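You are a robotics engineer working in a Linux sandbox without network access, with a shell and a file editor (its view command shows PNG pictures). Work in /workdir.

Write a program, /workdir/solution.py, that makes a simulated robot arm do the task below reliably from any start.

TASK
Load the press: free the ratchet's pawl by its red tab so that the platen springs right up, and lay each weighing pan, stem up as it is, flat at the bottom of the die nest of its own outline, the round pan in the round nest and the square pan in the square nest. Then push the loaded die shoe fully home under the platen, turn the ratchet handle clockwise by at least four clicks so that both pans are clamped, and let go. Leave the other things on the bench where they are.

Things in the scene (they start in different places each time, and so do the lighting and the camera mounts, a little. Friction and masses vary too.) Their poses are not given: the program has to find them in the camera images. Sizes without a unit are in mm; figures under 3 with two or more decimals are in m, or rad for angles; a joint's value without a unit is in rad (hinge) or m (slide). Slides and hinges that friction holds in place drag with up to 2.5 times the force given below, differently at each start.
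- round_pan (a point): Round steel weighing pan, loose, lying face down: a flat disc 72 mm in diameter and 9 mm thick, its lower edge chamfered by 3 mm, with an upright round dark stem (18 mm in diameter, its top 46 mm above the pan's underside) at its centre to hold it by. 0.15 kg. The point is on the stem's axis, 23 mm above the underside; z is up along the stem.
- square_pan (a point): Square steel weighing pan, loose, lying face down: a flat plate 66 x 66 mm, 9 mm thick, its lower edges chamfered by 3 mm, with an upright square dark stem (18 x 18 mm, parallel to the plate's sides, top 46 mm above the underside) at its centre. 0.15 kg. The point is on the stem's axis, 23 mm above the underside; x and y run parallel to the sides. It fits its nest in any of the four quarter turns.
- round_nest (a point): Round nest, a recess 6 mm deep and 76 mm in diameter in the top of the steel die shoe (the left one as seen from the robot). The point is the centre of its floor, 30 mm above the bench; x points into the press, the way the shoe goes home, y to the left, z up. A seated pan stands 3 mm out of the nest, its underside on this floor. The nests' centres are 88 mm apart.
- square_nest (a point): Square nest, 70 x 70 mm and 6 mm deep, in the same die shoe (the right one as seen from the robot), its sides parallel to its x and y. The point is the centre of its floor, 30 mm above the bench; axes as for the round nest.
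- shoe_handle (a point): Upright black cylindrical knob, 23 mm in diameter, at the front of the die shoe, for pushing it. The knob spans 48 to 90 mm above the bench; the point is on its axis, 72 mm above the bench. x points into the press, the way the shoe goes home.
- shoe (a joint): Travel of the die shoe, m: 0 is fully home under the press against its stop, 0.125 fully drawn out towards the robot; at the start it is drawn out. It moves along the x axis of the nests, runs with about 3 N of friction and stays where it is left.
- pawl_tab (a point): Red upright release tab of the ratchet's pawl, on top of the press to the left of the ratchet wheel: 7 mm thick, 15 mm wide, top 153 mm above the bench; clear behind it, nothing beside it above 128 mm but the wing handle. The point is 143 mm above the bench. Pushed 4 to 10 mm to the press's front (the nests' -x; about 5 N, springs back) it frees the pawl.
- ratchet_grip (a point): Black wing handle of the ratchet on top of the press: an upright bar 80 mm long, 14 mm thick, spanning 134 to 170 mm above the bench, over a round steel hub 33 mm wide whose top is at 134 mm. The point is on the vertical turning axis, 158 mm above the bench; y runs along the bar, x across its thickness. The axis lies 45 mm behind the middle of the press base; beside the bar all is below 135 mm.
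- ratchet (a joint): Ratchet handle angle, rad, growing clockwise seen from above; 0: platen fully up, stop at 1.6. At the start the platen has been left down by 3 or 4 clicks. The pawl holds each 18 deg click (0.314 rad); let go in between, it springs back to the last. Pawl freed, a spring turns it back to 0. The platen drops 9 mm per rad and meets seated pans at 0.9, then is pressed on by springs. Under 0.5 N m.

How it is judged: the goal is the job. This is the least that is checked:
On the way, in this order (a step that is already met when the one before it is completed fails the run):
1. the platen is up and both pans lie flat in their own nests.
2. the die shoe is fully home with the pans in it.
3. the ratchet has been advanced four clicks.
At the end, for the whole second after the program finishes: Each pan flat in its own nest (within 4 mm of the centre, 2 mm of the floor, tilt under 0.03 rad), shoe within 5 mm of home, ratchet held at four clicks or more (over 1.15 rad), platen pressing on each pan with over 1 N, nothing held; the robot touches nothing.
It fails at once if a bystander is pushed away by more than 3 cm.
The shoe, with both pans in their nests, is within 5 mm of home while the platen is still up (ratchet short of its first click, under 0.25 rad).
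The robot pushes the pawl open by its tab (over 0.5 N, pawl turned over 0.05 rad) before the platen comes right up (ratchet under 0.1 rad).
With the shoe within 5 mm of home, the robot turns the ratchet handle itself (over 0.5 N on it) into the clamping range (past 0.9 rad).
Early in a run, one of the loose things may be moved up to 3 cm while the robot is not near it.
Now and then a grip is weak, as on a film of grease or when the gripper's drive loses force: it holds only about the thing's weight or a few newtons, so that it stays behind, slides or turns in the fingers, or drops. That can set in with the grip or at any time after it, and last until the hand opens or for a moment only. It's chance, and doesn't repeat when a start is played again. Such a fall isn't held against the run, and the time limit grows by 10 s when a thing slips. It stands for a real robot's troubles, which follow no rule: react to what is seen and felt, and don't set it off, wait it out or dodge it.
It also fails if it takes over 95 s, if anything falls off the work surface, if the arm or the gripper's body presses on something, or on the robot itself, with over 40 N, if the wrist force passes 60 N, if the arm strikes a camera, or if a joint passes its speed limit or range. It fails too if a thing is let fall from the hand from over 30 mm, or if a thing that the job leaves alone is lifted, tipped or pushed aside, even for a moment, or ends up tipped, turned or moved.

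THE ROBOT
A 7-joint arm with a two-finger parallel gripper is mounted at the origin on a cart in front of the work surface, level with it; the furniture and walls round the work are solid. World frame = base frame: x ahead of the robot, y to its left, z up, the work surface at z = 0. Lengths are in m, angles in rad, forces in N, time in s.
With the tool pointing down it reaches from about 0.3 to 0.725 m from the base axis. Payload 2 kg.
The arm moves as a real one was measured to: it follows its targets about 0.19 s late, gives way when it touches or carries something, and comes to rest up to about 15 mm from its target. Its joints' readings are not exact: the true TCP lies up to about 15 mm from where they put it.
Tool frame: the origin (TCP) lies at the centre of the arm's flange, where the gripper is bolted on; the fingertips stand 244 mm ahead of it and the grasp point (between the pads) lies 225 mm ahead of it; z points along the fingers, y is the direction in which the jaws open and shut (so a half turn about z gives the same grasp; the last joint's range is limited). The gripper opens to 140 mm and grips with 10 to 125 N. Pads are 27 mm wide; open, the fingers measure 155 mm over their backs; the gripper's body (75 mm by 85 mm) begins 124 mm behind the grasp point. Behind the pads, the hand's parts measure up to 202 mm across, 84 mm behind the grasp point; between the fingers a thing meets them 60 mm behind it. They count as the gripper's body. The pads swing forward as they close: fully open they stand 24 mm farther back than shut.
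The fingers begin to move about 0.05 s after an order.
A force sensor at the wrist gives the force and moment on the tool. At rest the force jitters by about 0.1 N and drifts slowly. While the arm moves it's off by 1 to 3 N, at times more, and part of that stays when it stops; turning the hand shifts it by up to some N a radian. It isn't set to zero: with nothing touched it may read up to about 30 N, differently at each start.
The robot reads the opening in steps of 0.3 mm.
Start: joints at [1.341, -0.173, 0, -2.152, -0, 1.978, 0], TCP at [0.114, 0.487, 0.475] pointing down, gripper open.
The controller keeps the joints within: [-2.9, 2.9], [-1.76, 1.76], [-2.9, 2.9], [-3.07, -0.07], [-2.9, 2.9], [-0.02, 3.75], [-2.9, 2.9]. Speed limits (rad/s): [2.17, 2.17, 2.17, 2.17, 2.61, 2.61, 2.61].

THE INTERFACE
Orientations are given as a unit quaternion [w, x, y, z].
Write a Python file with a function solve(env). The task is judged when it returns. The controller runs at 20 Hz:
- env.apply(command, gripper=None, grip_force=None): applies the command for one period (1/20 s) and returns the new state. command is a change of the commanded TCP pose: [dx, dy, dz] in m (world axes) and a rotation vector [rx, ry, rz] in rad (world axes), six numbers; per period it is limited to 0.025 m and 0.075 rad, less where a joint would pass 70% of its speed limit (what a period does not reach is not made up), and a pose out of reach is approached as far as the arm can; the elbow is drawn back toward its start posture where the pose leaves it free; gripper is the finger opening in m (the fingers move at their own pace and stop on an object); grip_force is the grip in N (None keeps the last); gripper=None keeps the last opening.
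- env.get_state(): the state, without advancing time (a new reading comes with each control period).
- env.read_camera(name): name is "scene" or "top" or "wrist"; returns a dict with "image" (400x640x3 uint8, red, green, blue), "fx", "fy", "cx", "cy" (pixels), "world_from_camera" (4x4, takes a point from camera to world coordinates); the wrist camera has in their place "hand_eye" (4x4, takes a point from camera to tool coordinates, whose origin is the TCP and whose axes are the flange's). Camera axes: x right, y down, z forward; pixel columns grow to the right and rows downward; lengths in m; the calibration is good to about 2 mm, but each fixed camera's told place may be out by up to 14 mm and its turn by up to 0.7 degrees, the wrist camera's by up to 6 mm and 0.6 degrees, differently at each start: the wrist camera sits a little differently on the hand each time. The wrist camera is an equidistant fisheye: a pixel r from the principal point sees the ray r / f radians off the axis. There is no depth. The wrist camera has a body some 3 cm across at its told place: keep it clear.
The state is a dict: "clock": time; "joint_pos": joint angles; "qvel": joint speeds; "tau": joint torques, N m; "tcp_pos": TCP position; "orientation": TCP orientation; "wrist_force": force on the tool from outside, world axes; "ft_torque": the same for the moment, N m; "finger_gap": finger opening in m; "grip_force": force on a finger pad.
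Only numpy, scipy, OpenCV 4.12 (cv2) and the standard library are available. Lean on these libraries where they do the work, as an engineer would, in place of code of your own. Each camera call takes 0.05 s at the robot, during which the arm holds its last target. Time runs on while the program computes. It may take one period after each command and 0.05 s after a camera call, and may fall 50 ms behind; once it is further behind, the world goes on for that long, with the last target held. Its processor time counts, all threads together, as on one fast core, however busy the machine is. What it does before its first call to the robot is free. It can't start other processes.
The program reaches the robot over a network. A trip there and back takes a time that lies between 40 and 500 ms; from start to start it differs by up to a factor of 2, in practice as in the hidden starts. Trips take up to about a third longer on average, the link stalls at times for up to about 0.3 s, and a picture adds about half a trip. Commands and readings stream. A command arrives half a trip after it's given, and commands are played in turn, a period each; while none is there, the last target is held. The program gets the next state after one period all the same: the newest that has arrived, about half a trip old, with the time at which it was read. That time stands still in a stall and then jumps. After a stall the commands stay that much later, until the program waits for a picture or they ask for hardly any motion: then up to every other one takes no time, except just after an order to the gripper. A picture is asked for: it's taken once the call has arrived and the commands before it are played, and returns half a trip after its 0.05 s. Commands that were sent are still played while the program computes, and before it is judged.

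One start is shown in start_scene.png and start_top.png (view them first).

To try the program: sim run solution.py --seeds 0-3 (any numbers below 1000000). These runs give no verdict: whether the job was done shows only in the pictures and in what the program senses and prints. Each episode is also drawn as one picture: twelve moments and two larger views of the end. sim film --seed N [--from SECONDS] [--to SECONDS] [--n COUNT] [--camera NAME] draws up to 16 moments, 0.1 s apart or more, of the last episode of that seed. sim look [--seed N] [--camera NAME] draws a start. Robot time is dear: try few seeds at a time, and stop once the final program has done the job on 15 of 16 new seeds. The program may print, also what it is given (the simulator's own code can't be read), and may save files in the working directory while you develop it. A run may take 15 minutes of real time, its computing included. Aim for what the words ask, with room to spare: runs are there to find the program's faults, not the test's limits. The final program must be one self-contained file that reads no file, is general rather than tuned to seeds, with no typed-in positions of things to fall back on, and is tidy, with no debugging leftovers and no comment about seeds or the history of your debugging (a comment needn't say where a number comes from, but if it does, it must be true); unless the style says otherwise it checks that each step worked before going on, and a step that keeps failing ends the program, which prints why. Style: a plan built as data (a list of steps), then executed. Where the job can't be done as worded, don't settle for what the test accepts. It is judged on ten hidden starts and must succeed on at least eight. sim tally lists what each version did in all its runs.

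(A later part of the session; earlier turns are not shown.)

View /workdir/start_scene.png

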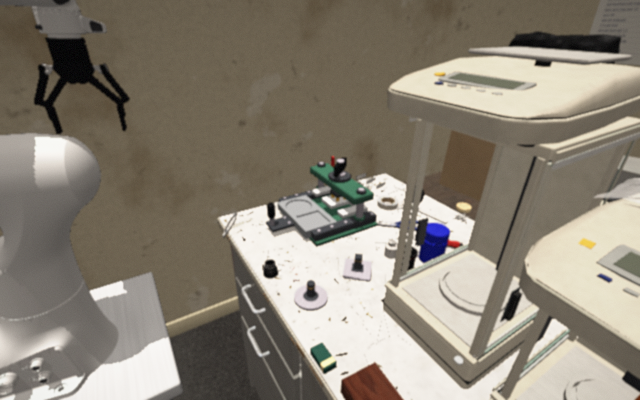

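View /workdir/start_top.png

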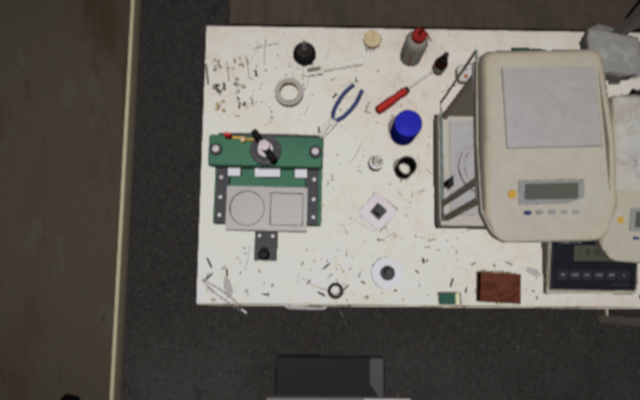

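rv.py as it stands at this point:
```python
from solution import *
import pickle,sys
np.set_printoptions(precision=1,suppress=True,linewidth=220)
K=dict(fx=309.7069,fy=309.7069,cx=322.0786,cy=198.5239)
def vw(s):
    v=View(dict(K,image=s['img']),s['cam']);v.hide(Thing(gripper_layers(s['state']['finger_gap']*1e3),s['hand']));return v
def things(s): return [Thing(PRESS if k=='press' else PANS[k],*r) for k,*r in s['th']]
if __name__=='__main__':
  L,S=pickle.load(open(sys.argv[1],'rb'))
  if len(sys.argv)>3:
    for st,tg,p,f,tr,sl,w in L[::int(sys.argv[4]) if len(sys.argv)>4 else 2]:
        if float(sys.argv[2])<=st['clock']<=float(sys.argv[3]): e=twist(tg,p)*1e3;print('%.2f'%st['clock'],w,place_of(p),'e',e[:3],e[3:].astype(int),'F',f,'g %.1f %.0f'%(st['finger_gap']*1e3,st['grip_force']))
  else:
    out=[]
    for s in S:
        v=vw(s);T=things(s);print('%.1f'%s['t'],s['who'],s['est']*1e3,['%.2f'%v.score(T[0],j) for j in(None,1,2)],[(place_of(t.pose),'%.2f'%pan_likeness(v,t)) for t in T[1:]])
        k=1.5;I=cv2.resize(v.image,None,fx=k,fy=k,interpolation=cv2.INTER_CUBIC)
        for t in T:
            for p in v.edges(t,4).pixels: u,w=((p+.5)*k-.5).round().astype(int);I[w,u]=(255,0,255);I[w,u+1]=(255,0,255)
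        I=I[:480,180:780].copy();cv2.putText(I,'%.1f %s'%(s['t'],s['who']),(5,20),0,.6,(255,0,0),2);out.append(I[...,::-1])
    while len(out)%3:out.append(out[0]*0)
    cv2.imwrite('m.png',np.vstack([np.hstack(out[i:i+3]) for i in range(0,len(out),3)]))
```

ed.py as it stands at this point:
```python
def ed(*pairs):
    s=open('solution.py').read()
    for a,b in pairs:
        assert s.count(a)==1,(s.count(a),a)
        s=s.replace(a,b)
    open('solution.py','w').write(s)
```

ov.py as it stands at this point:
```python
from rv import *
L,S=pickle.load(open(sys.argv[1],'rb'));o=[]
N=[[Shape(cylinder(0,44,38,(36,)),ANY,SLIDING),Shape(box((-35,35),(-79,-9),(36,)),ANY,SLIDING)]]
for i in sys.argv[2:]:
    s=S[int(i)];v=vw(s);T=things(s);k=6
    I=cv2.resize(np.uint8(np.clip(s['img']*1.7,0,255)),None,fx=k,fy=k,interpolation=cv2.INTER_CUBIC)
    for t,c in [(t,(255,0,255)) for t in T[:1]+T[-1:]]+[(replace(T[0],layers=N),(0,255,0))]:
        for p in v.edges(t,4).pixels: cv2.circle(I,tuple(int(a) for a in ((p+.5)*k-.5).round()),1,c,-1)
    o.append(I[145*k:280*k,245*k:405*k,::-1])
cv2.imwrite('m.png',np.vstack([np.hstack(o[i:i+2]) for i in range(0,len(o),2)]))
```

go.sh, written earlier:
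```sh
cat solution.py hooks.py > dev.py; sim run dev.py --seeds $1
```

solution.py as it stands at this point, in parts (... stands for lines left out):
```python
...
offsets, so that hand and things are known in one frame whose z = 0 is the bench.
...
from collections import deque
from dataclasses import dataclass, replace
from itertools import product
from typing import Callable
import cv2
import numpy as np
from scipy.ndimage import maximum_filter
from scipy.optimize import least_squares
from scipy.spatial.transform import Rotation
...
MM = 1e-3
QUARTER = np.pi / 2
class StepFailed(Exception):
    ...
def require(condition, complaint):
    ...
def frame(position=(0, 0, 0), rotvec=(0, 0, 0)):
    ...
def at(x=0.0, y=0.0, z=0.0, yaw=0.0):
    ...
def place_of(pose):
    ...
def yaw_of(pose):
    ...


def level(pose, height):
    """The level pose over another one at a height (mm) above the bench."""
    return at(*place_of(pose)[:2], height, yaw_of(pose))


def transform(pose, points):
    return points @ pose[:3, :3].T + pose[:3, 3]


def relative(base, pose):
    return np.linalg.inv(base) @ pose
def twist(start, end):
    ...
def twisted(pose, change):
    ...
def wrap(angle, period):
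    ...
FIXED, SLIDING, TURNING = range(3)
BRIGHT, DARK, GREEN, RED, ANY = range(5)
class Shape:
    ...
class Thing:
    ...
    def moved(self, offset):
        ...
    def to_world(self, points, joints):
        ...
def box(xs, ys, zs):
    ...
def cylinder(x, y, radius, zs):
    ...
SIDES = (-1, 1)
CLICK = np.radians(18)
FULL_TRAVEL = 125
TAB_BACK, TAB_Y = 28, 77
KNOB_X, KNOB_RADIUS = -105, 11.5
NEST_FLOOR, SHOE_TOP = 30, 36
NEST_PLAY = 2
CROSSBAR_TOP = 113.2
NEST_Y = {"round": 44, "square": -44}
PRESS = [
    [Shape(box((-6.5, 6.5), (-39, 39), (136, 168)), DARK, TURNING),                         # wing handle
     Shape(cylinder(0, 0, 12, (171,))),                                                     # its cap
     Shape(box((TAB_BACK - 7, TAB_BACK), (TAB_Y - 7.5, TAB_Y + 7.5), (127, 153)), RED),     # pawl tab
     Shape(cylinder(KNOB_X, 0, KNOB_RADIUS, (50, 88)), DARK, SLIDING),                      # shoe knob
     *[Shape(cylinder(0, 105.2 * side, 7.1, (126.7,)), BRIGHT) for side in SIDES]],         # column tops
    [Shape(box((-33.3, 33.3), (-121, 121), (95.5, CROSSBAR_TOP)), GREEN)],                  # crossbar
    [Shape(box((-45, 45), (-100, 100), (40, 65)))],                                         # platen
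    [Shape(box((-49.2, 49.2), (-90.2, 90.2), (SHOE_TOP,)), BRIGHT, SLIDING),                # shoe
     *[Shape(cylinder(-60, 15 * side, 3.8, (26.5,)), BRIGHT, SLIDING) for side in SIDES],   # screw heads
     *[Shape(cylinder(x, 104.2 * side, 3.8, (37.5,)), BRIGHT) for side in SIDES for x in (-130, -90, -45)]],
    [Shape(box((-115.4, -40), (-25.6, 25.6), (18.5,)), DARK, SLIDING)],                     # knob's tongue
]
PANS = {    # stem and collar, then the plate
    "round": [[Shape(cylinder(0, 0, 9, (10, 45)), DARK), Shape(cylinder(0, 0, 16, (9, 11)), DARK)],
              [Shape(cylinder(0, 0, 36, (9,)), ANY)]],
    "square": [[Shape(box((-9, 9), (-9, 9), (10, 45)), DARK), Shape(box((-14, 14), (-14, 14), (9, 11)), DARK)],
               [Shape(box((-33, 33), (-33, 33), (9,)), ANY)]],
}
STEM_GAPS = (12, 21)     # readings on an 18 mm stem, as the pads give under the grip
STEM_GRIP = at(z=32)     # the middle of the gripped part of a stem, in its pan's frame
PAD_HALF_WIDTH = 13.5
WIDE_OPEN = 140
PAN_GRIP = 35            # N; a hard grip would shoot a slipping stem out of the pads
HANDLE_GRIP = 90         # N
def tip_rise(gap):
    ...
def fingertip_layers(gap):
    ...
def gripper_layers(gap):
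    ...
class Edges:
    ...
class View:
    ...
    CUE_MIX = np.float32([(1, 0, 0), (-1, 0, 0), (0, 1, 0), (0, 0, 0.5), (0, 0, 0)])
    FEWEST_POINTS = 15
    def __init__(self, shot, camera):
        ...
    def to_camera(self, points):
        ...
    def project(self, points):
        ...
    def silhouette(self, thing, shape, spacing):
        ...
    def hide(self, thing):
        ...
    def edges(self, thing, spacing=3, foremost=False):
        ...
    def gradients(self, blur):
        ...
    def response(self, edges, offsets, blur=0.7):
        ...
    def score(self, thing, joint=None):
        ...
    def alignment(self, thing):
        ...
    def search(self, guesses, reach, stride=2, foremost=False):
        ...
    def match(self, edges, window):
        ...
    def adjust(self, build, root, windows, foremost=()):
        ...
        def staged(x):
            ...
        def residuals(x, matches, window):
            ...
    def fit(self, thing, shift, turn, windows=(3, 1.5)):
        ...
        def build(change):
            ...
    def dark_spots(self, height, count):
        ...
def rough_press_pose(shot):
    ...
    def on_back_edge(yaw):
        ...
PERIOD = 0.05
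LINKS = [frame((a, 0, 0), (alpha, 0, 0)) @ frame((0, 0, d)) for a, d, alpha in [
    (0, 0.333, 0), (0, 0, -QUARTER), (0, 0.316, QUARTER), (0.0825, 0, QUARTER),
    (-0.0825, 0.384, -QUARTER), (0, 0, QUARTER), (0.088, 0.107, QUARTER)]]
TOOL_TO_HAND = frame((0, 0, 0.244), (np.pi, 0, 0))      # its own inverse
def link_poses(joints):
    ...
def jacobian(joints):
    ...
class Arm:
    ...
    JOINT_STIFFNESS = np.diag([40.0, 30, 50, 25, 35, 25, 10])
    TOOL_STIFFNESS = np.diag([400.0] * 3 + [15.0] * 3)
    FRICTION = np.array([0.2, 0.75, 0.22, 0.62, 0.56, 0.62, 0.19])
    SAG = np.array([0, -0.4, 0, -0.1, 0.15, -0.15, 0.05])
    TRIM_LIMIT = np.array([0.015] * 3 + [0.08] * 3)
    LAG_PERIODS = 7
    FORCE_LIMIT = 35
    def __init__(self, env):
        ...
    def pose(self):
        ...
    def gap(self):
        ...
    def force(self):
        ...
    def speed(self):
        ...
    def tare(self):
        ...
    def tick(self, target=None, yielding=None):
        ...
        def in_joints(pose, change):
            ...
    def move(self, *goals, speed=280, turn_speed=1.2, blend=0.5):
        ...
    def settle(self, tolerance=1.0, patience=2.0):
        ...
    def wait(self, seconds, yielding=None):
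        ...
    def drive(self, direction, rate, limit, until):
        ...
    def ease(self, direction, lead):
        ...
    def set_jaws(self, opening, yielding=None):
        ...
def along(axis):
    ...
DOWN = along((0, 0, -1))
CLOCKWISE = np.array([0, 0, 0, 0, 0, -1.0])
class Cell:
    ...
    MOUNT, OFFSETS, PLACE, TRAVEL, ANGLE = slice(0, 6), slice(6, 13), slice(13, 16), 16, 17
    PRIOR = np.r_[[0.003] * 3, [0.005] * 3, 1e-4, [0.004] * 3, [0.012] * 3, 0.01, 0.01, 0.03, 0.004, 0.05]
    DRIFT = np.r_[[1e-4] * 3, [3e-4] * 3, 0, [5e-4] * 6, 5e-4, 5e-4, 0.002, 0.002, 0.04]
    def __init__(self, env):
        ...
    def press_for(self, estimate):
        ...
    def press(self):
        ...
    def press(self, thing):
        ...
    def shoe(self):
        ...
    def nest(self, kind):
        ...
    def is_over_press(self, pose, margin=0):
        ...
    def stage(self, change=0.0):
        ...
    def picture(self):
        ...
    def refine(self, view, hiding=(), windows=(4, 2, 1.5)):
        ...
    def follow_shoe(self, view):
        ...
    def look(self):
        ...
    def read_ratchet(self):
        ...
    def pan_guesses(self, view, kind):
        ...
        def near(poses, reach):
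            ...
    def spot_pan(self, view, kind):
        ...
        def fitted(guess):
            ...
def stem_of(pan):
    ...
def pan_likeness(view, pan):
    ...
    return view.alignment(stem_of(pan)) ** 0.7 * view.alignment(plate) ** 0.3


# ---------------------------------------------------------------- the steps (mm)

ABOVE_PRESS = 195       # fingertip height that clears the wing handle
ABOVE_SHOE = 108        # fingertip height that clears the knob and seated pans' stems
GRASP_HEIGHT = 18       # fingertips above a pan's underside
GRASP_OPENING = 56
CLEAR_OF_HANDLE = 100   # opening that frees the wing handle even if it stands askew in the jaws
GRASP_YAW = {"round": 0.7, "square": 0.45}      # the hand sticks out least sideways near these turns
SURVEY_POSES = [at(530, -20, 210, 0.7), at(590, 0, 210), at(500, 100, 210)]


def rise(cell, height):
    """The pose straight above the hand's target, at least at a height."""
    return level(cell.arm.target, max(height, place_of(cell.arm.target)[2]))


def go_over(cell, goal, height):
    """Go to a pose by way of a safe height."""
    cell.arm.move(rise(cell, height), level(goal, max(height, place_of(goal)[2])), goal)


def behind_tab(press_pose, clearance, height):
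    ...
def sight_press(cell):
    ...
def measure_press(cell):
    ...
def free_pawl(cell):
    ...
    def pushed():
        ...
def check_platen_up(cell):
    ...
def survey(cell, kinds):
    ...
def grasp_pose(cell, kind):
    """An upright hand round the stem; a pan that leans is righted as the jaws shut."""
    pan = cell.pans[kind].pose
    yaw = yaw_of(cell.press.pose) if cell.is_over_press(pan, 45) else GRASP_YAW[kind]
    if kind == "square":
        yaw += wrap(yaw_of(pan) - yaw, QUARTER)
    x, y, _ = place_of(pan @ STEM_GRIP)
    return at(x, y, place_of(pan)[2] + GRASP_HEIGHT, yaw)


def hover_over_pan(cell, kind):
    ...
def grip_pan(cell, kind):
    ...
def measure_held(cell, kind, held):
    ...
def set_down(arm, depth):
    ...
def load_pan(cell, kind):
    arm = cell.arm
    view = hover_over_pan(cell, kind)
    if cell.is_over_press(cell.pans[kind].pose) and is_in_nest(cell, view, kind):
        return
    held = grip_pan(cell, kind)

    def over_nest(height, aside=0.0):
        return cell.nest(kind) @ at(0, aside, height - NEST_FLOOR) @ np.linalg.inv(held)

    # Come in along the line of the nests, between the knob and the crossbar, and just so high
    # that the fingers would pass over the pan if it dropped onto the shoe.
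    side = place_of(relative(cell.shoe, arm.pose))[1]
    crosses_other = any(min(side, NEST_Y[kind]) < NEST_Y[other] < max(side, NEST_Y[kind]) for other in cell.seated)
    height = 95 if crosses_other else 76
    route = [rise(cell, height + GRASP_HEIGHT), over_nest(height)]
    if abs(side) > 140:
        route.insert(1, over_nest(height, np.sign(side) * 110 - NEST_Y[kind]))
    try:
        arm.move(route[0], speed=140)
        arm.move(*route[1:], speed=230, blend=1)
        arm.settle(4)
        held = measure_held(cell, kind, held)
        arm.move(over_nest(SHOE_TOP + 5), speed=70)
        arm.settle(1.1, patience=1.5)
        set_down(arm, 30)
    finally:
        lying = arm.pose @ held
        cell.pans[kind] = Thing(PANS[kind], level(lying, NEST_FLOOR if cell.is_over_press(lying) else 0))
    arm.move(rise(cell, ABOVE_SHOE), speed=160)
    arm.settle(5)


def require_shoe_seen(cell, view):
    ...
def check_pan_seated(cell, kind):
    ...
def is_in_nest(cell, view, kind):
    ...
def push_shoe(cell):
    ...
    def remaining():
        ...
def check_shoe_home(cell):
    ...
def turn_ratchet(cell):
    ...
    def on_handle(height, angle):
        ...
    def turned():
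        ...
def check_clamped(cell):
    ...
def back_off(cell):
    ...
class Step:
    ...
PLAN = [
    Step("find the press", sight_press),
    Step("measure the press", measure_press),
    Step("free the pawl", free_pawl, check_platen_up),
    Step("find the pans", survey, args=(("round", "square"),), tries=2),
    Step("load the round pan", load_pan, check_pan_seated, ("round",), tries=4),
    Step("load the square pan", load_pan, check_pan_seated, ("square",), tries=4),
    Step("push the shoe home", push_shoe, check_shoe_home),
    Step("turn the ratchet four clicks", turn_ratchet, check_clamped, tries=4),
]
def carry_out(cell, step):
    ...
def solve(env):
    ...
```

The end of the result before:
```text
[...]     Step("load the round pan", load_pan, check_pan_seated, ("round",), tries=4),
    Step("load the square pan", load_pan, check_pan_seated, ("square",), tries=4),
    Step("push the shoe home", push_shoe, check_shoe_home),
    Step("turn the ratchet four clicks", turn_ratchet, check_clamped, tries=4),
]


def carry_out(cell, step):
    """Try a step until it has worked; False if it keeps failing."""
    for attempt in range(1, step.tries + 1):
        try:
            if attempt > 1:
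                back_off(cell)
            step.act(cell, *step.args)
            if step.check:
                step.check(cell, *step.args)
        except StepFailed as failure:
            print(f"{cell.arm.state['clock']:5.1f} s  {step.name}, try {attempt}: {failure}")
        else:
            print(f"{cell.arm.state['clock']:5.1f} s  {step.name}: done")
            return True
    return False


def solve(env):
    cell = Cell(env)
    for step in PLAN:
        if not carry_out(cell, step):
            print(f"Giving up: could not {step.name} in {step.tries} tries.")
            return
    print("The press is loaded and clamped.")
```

```bash
cd /workdir; for c in scene top wrist; do sim film --seed 110 --from 33.5 --to 37 --n 2 --camera $c; done; python3 - <<'E'
from rv import *
import glob,os
L,S=pickle.load(open('d/r9639465.pkl','rb'));print(yaw_of(S[7]['hand'])*57.3)
for st,*r in L:
    if abs(st['clock']-31.5)<.1 or abs(st['clock']-33.7)<.1: print(st['clock'],st['wrist_force'],st['ft_torque']*100)
I=[cv2.imread(f) for f in sorted(glob.glob('pics/part_*_110.png'))];print([i.shape for i in I]);cv2.imwrite('m.png',np.vstack(I))
E
```

View /workdir/m.png

```text
picture: /workdir/pics/part_2_110.png
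picture: /workdir/pics/part_3_110.png
picture: /workdir/pics/part_4_110.png
-0.4295157694582441
31.425 [-12.6  -4.3  -1.6] [ 15.9 -28.7 -32.7]
31.425 [-12.6  -4.3  -1.6] [ 15.9 -28.7 -32.7]
31.425 [-12.6  -4.3  -1.6] [ 15.9 -28.7 -32.7]
31.575 [-13.3  -4.8  -1.4] [  0.3 -26.1 -33.2]
33.6167 [-20.2   2.   -0.2] [ 52.6  24.3 -67.3]
33.6167 [-20.2   2.   -0.2] [ 52.6  24.3 -67.3]
33.725 [-20.4   2.3  -0.2] [ 52.5  24.6 -66.9]
33.775 [-20.4   2.3  -0.4] [ 52.7  25.8 -67.6]
[(450, 1200, 3), (450, 1200, 3), (450, 1200, 3)]
```

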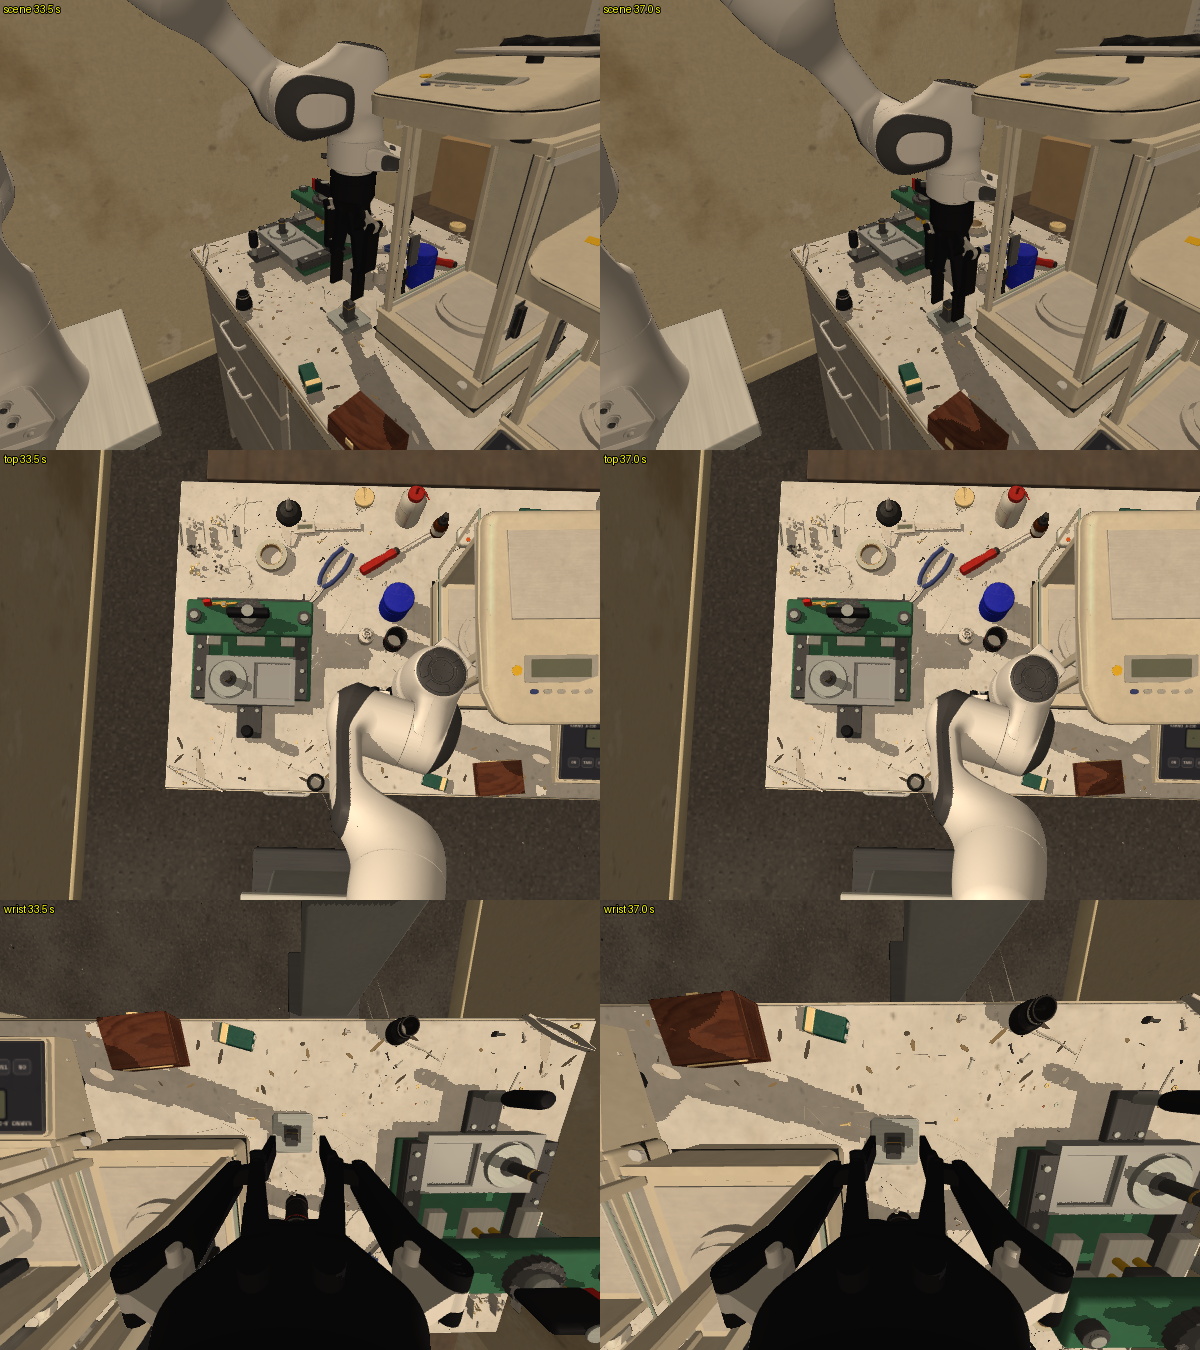

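```bash
cd /workdir; python3 - <<'E'
from ed import ed
ed(('''GRASP_YAW = {"round": 0.7, "square": 0.45}      # the hand sticks out least sideways near these turns
SURVEY_POSES = [at(530, -20, 210, 0.7), at(590, 0, 210), at(500, 100, 210)]
''','''GRASP_YAW = -1.15       # rad; so turned and leaning back, the hand's wide parts keep
GRASP_LEAN = 0.22       # away from whatever stands behind a pan and to its right
SURVEY_POSES = [at(590, 0, 210), at(530, -20, 210, 0.7), at(500, 100, 210)]     # overlook the arm's reach
'''),
('''def transform(pose''','''def lifted(pose, height):
    """The pose raised, if it is lower, to a height (mm) above the bench."""
    return at(z=max(height - place_of(pose)[2], 0)) @ pose


def transform(pose'''),
("    return level(cell.arm.target, max(height, place_of(cell.arm.target)[2]))","    return lifted(cell.arm.target, height)"),
("level(goal, max(height, place_of(goal)[2]))","lifted(goal, height)"),
('''    """An upright hand round the stem; a pan that leans is righted as the jaws shut."""''','''    """The hand round the stem; a pan that tilts sideways is righted as the jaws shut."""'''),
("GRASP_YAW[kind]","GRASP_YAW"),
("    return at(x, y, place_of(pan)[2] + GRASP_HEIGHT, yaw)\n",
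'''    lean = np.interp(np.hypot(x, y), (440, 490), (0, GRASP_LEAN))     # near the base the elbow has no room for it
    middle = at(x, y, place_of(pan)[2], yaw) @ STEM_GRIP
    return middle @ frame(rotvec=(0, -lean, 0)) @ relative(STEM_GRIP, at(z=GRASP_HEIGHT))
'''),
("GRASP_HEIGHT = 18 ","GRASP_HEIGHT = 19 "),
("GRASP_OPENING = 56","GRASP_OPENING = 52"),
("    arm.move(rise(cell, ABOVE_SHOE), speed=160)\n","    arm.move(rise(cell, 80), level(arm.target, ABOVE_SHOE), speed=160, turn_speed=0.5, blend=1)\n"),
("speed=230, blend=1)","speed=230, turn_speed=1.35, blend=1)"),
)
E
sh go.sh 110;  sh go.sh 6; sh go.sh 111
```

```text
seed 110: ran (71.45 s, 2.76 s of it while the program computed)
  peaks (forces smoothed over 0.04 s; joint_speed as a share of its limit): {'wrist_N': 18.8, 'joint_speed': 0.54}
  printed:
      0.0 s  find the press: done
      4.2 s  measure the press: done
     11.6 s  free the pawl: done
     14.8 s  find the pans: done
       held [ -2.2   0.  -18.3] [ -1.3  -0.  -18.4] [0.  4.5 0. ] gap 15.8 grip 35
       release [ 1.8 -0.4 -0.1] [-0.1 -0.3 -0.2] [-2.7 -0.9  8.4]
       seated round [ 1.3 -0. ] 0.0 deg score 1.00
     30.8 s  load the round pan: done
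     37.1 s  load the square pan, try 1: the pan slipped out of the fingers
       held [ -5.8   0.  -18. ] [ -6.3   0.2 -17.4] [ 0.  11.6 -0.2] gap 16.4 grip 36
       release [ 1.5 -0.3  0.6] [-0.  -0.2  0.1] [-1.7 -0.4  3.7]
       seated square [ 1.4 -0.5] 0.1 deg score 1.00
     51.7 s  load the square pan: done
     61.6 s  push the shoe home: done
     69.8 s  turn the ratchet four clicks: done
    The press is loaded and clamped.
    d/r4170999.pkl
seed 110 drawn, picture: /workdir/pics/film_25_110.png
1 run
seed 6: ran (64.61 s, 2.3 s of it while the program computed)
  peaks (forces smoothed over 0.04 s; joint_speed as a share of its limit): {'wrist_N': 19.23, 'joint_speed': 0.48}
  printed:
      0.0 s  find the press: done
      4.3 s  measure the press: done
     11.9 s  free the pawl: done
     15.0 s  find the pans: done
       held [ -6.9   0.  -18.9] [ -6.1  -0.1 -19. ] [-0.  11.5  0. ] gap 15.8 grip 35
       release [ 2.1  0.5 -0.2] [ 0.1 -0.4 -0.1] [-1.7 -0.6  3.9]
       seated round [1.1 0.5] 0.0 deg score 1.00
     31.4 s  load the round pan: done
       held [  0.8   0.  -18.4] [  1.1   0.1 -18. ] [ 0.  -0.5  0.1] gap 16.4 grip 35
       release [ 1.6 -0.8  0.7] [-0.2 -0.3  0.1] [-1.5 -0.3  6.6]
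       seated square [ 1.8 -1.4] 0.1 deg score 1.00
     45.1 s  load the square pan: done
     54.7 s  push the shoe home: done
     63.1 s  turn the ratchet four clicks: done
    The press is loaded and clamped.
    d/r6824462.pkl
seed 6 drawn, picture: /workdir/pics/film_26_6.png
1 run
seed 111: ran (66.56 s, 2.77 s of it while the program computed)
  peaks (forces smoothed over 0.04 s; joint_speed as a share of its limit): {'wrist_N': 21.4, 'joint_speed': 0.6}
  printed:
      0.0 s  find the press: done
      4.0 s  measure the press: done
     11.9 s  free the pawl: done
     14.9 s  find the pans: done
       held [ -2.2   0.  -18.1] [ -1.5  -0.  -17.2] [-0.   5.7  0. ] gap 15.8 grip 35
       release [ 1.6 -0.3  1.1] [-0.1 -0.3  0. ] [-2.4 -0.5  6.5]
       seated round [ 1.7 -0.1] 0.0 deg score 0.98
     31.0 s  load the round pan: done
       held [ -5.9   0.  -18.3] [ -5.6   0.1 -15.8] [ 0.  10.6  0.1] gap 16.4 grip 35
       release [1.5 0.3 2.6] [ 0.1 -0.2  0.1] [-1.9 -0.1  3.3]
       seated square [ 2.4 -0.1] -0.2 deg score 0.99
     46.3 s  load the square pan: done
     56.6 s  push the shoe home: done
     65.0 s  turn the ratchet four clicks: done
    The press is loaded and clamped.
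    d/r5165489.pkl
seed 111 drawn, picture: /workdir/pics/film_27_111.png
1 run
```

```bash
cd /workdir; python3 rv.py d/r4170999.pkl 32.5 38 5 | cut -c1-120; python3 ov.py d/r5165489.pkl 5 6 8 9; python3 - <<'E'
from ed import ed
ed(("at(0, aside, height - NEST_FLOOR)","at(-LANDING_CREEP, aside, height - NEST_FLOOR)"),
("GRASP_OPENING = 52\n","GRASP_OPENING = 52\nLANDING_CREEP = 1.2     # the soft arm creeps outwards by about this much as it sets a pan down\n"))
E
```

View /workdir/m.png

```text
32.65 move.tick2 [537.1 -77.2 107.2] e [ 7.9 54.9  2.5] [ 35  40 280] F [-0.   1.6  0.1] g 52.1 0
32.90 move.tick2 [ 528.9 -125.1  107.6] e [ 0.3 11.6 34. ] [15 13 79] F [-1.1  1.7 -0.4] g 52.1 0
33.15 settle.tick2 [ 527.1 -137.6   85. ] e [-1.4 -0.9 12.1] [ 6  0 10] F [-0.6  1.7  1.7] g 52.1 0
33.40 settle.tick2 [ 525.2 -135.9   68.7] e [-3.4  0.8 -4.3] [ 4 10  2] F [-0.4  3.   1.1] g 52.1 0
34.00 move.tick2 [ 525.6 -135.4   68.3] e [-2.9  1.5 -3.9] [4 8 2] F [-0.1 -0.1 -0.1] g 52.1 0
34.26 move.tick2 [ 526.3 -136.2   68.4] e [-0.6  4.4  9.6] [ 3  5 13] F [-0.3  0.4 -0.3] g 52.1 0
34.50 move.tick2 [ 526.4 -140.4   61.3] e [-0.2  1.6  8.5] [2 1 3] F [-0.2 -0.3 -0.3] g 52.1 0
34.76 move.tick2 [ 526.2 -142.5   52.4] e [-0.4  3.4 16.5] [1 2 0] F [-0.8  0.6  0.3] g 52.1 0
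35.00 move.tick2 [ 526.2 -146.    38.1] e [-0.4  3.1 16.8] [0 0 0] F [-0.3  0.1  0. ] g 52.1 0
35.11 settle.tick2 [ 525.6 -148.1   29.8] e [-0.9  1.5 10.5] [0 0 0] F [-0.5  0.4 -0.4] g 52.1 0
35.51 settle.tick2 [ 524.7 -149.6   18.5] e [-1.9 -0.1 -0.8] [0 4 0] F [-0.2 -0.4 -0.2] g 52.1 0
35.75 set_jaws.tick2 [ 524.9 -149.3   18.5] e [-1.7  0.3 -0.8] [1 4 0] F [-0.2 -0.2 -0.1] g 52.1 0
36.00 set_jaws.tick2 [ 526.1 -149.2   19.1] e [-0.4  0.4 -0.2] [1 0 0] F [-1.1  0.4  3.4] g 16.4 35
36.25 move.tick2 [ 525.8 -149.    18.6] e [-0.7  0.5 -1.8] [1 1 0] F [-0.2  0.1 -0.3] g 17.7 9
36.50 move.tick2 [ 525.8 -149.    18.6] e [ -0.7   0.5 -19.1] [1 1 0] F [-0.8  0.   0.6] g 17.7 9
36.76 move.tick2 [ 526.  -148.8   20.1] e [ -0.6   0.8 -50.5] [2 0 0] F [-0.4 -0.  -1.3] g 17.7 8
37.01 move.tick2 [ 526.7 -149.7   40.9] e [  0.2  -0.1 -51.5] [-2  4 -5] F [-1.   0.6 -2.1] g 17.4 8
37.26 set_jaws.tick2 [ 529.5 -150.3   77.2] e [  3.   -0.7 -17.4] [-6  1 -4] F [-0.   0.6 -0.4] g 0.0 0
37.51 move.tick2 [ 529.2 -150.1   95.9] e [  2.6  -0.5 -11.5] [-5 -3 -2] F [-0.1  0.6  0.5] g 24.3 0
37.75 move.tick2 [ 528.1 -150.1   96.9] e [  0.1 -11.3 -10.5] [-4 -1  2] F [-0.4  0.  -0.7] g 52.1 0
```

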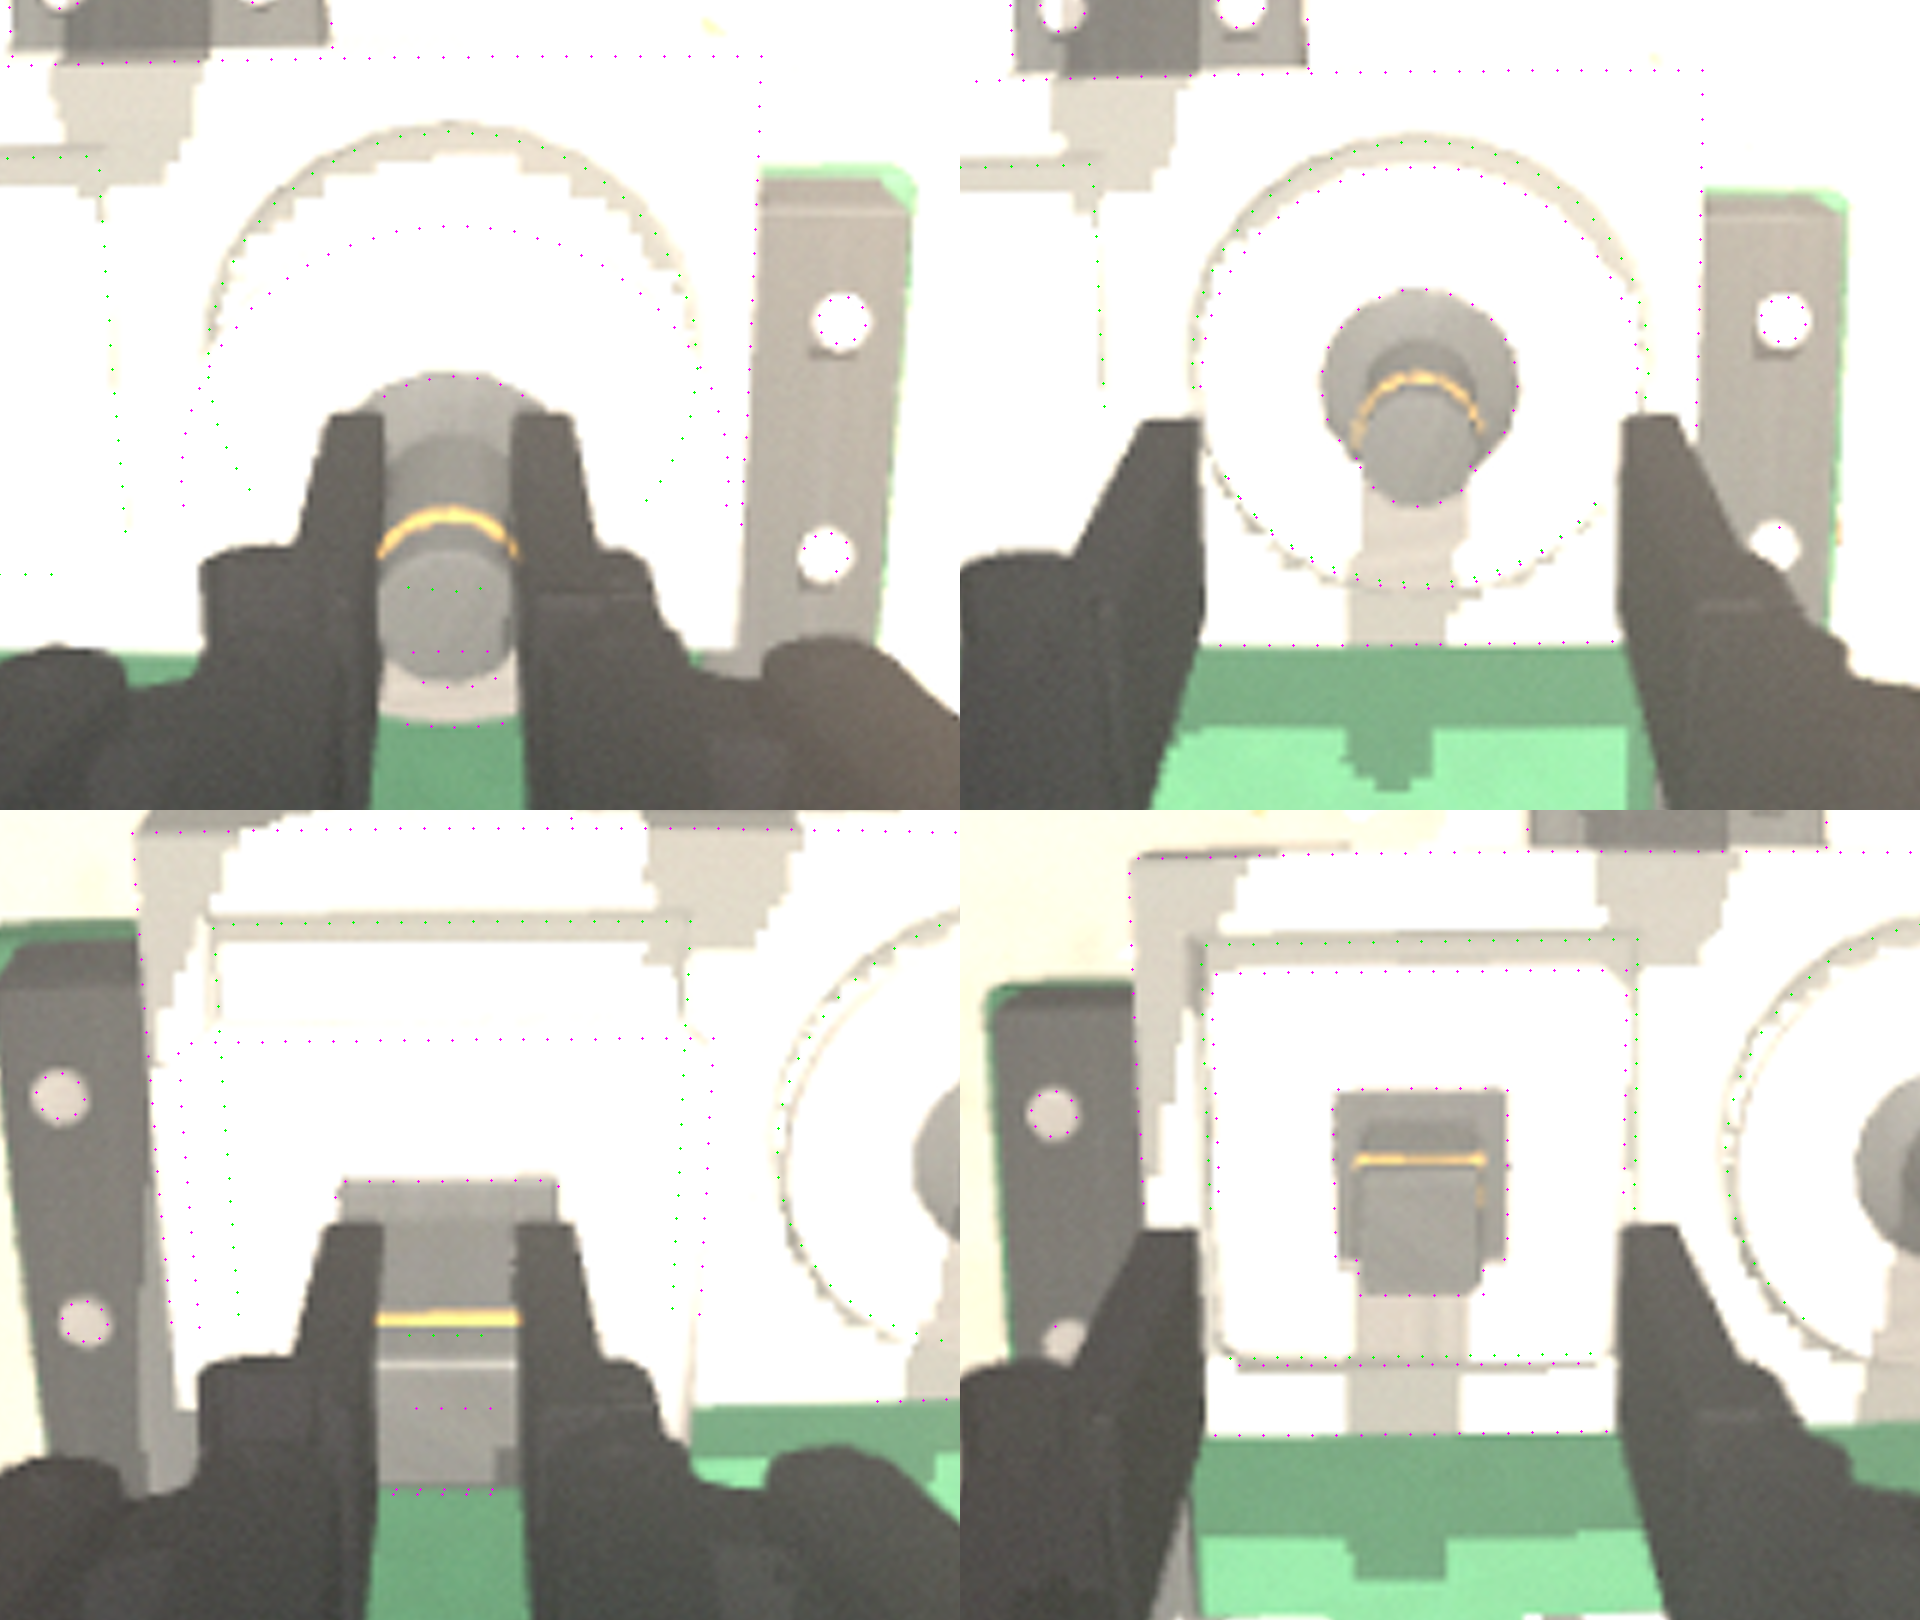

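```bash
cd /workdir; cat solution.py hooks.py > inject.py; cat >> inject.py <<'E'
_t3=Arm.tick;N=[0]
def tick3(s,*a,**k):
    if s.grip_force==HANDLE_GRIP and s.opening==0 and N[0]<30:
        N[0]+=1
        if N[0]==30: s.opening=45;print('   INJECT jaws give way')
    _t3(s,*a,**k)
Arm.tick=tick3
DROPS[:]=[(1,-100)]
E
sim run inject.py --seeds 102; sh go.sh 20-21
```

```text
seed 102: ran (79.08 s, 2.49 s of it while the program computed)
  peaks (forces smoothed over 0.04 s; joint_speed as a share of its limit): {'wrist_N': 19.78, 'joint_speed': 0.46}
  printed:
      0.0 s  find the press: done
      3.7 s  measure the press: done
     12.2 s  free the pawl: done
     15.1 s  find the pans: done
       held [  0.5   0.  -18.5] [  0.8  -0.2 -17.1] [-0.  -0.7  0. ] gap 15.8 grip 34
       release [1.  0.4 1.5] [ 0.  -0.5 -0.2] [-1.4 -0.1  5.6]
       seated round [1.3 1. ] 0.0 deg score 1.00
     30.3 s  load the round pan: done
       INJECT drop (1, -100)
     38.0 s  load the square pan, try 1: the pan slipped out of the fingers
       seated square [-4.6  0.7] 0.1 deg score 0.89
       held [ -7.9   0.  -19. ] [ -7.2  -0.1 -18.1] [ 0.  12.7  0. ] gap 16.4 grip 37
       release [3.2 0.2 2.6] [ 0.1 -0.8 -0. ] [-0.6 -0.4  4.7]
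       seated square [0.5 0.1] -1.8 deg score 1.00
     50.5 s  load the square pan: done
     60.4 s  push the shoe home: done
       INJECT jaws give way
     68.9 s  turn the ratchet four clicks, try 1: the ratchet holds at only 0.63 rad
     77.5 s  turn the ratchet four clicks: done
    The press is loaded and clamped.
    d/r249713.pkl
seed 102 drawn, picture: /workdir/pics/film_28_102.png
1 run
seed 20: ran (63.5 s, 2.75 s of it while the program computed)
  peaks (forces smoothed over 0.04 s; joint_speed as a share of its limit): {'wrist_N': 15.65, 'joint_speed': 0.46}
  printed:
      0.0 s  find the press: done
      4.1 s  measure the press: done
     11.8 s  free the pawl: done
     14.8 s  find the pans: done
       held [  0.3   0.  -18.5] [  0.5   0.  -17.6] [ 0.  -0.4 -0. ] gap 15.8 grip 34
       release [1.3 0.2 0.8] [ 0.  -0.4 -0.2] [-1.1  0.1  4.4]
       seated round [1.2 0.5] 0.0 deg score 1.00
     29.8 s  load the round pan: done
       held [ -7.8   0.  -18.6] [ -6.7   0.  -16.9] [-0.  10.6 -0.1] gap 16.4 grip 37
       release [0.8 0.4 1.4] [ 0.1 -0.   0. ] [-0.6 -0.7  4.2]
       seated square [2. 1.] 0.3 deg score 1.00
     44.6 s  load the square pan: done
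     53.7 s  push the shoe home: done
     61.9 s  turn the ratchet four clicks: done
    The press is loaded and clamped.
    d/r1252292.pkl
seed 21: ran (64.34 s, 2.77 s of it while the program computed)
  peaks (forces smoothed over 0.04 s; joint_speed as a share of its limit): {'wrist_N': 15.95, 'joint_speed': 0.46}
  printed:
      0.0 s  find the press: done
      3.9 s  measure the press: done
     12.5 s  free the pawl: done
     15.4 s  find the pans: done
       held [  0.4   0.  -18.3] [  1.1   0.2 -18.7] [-0.  -0.7  0. ] gap 15.8 grip 34
       release [ 1.2  0.6 -0.1] [ 0.1 -0.4 -0.1] [-0.  -0.3  3.2]
       seated round [0.4 0.5] 0.0 deg score 1.00
     30.4 s  load the round pan: done
       held [ -7.3   0.  -19.3] [ -7.2  -1.2 -15.4] [ 0.  11.6  0.1] gap 16.4 grip 35
       release [0.5 0.2 3.9] [ 0.  -0.1  0.1] [-2.  -0.2  4.2]
       seated square [1.2 1.8] -0.6 deg score 1.00
     44.5 s  load the square pan: done
     54.3 s  push the shoe home: done
     62.7 s  turn the ratchet four clicks: done
    The press is loaded and clamped.
    d/r8635454.pkl
seed 20 drawn, picture: /workdir/pics/film_30_20.png
seed 21 drawn, picture: /workdir/pics/film_30_21.png
2 run
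```

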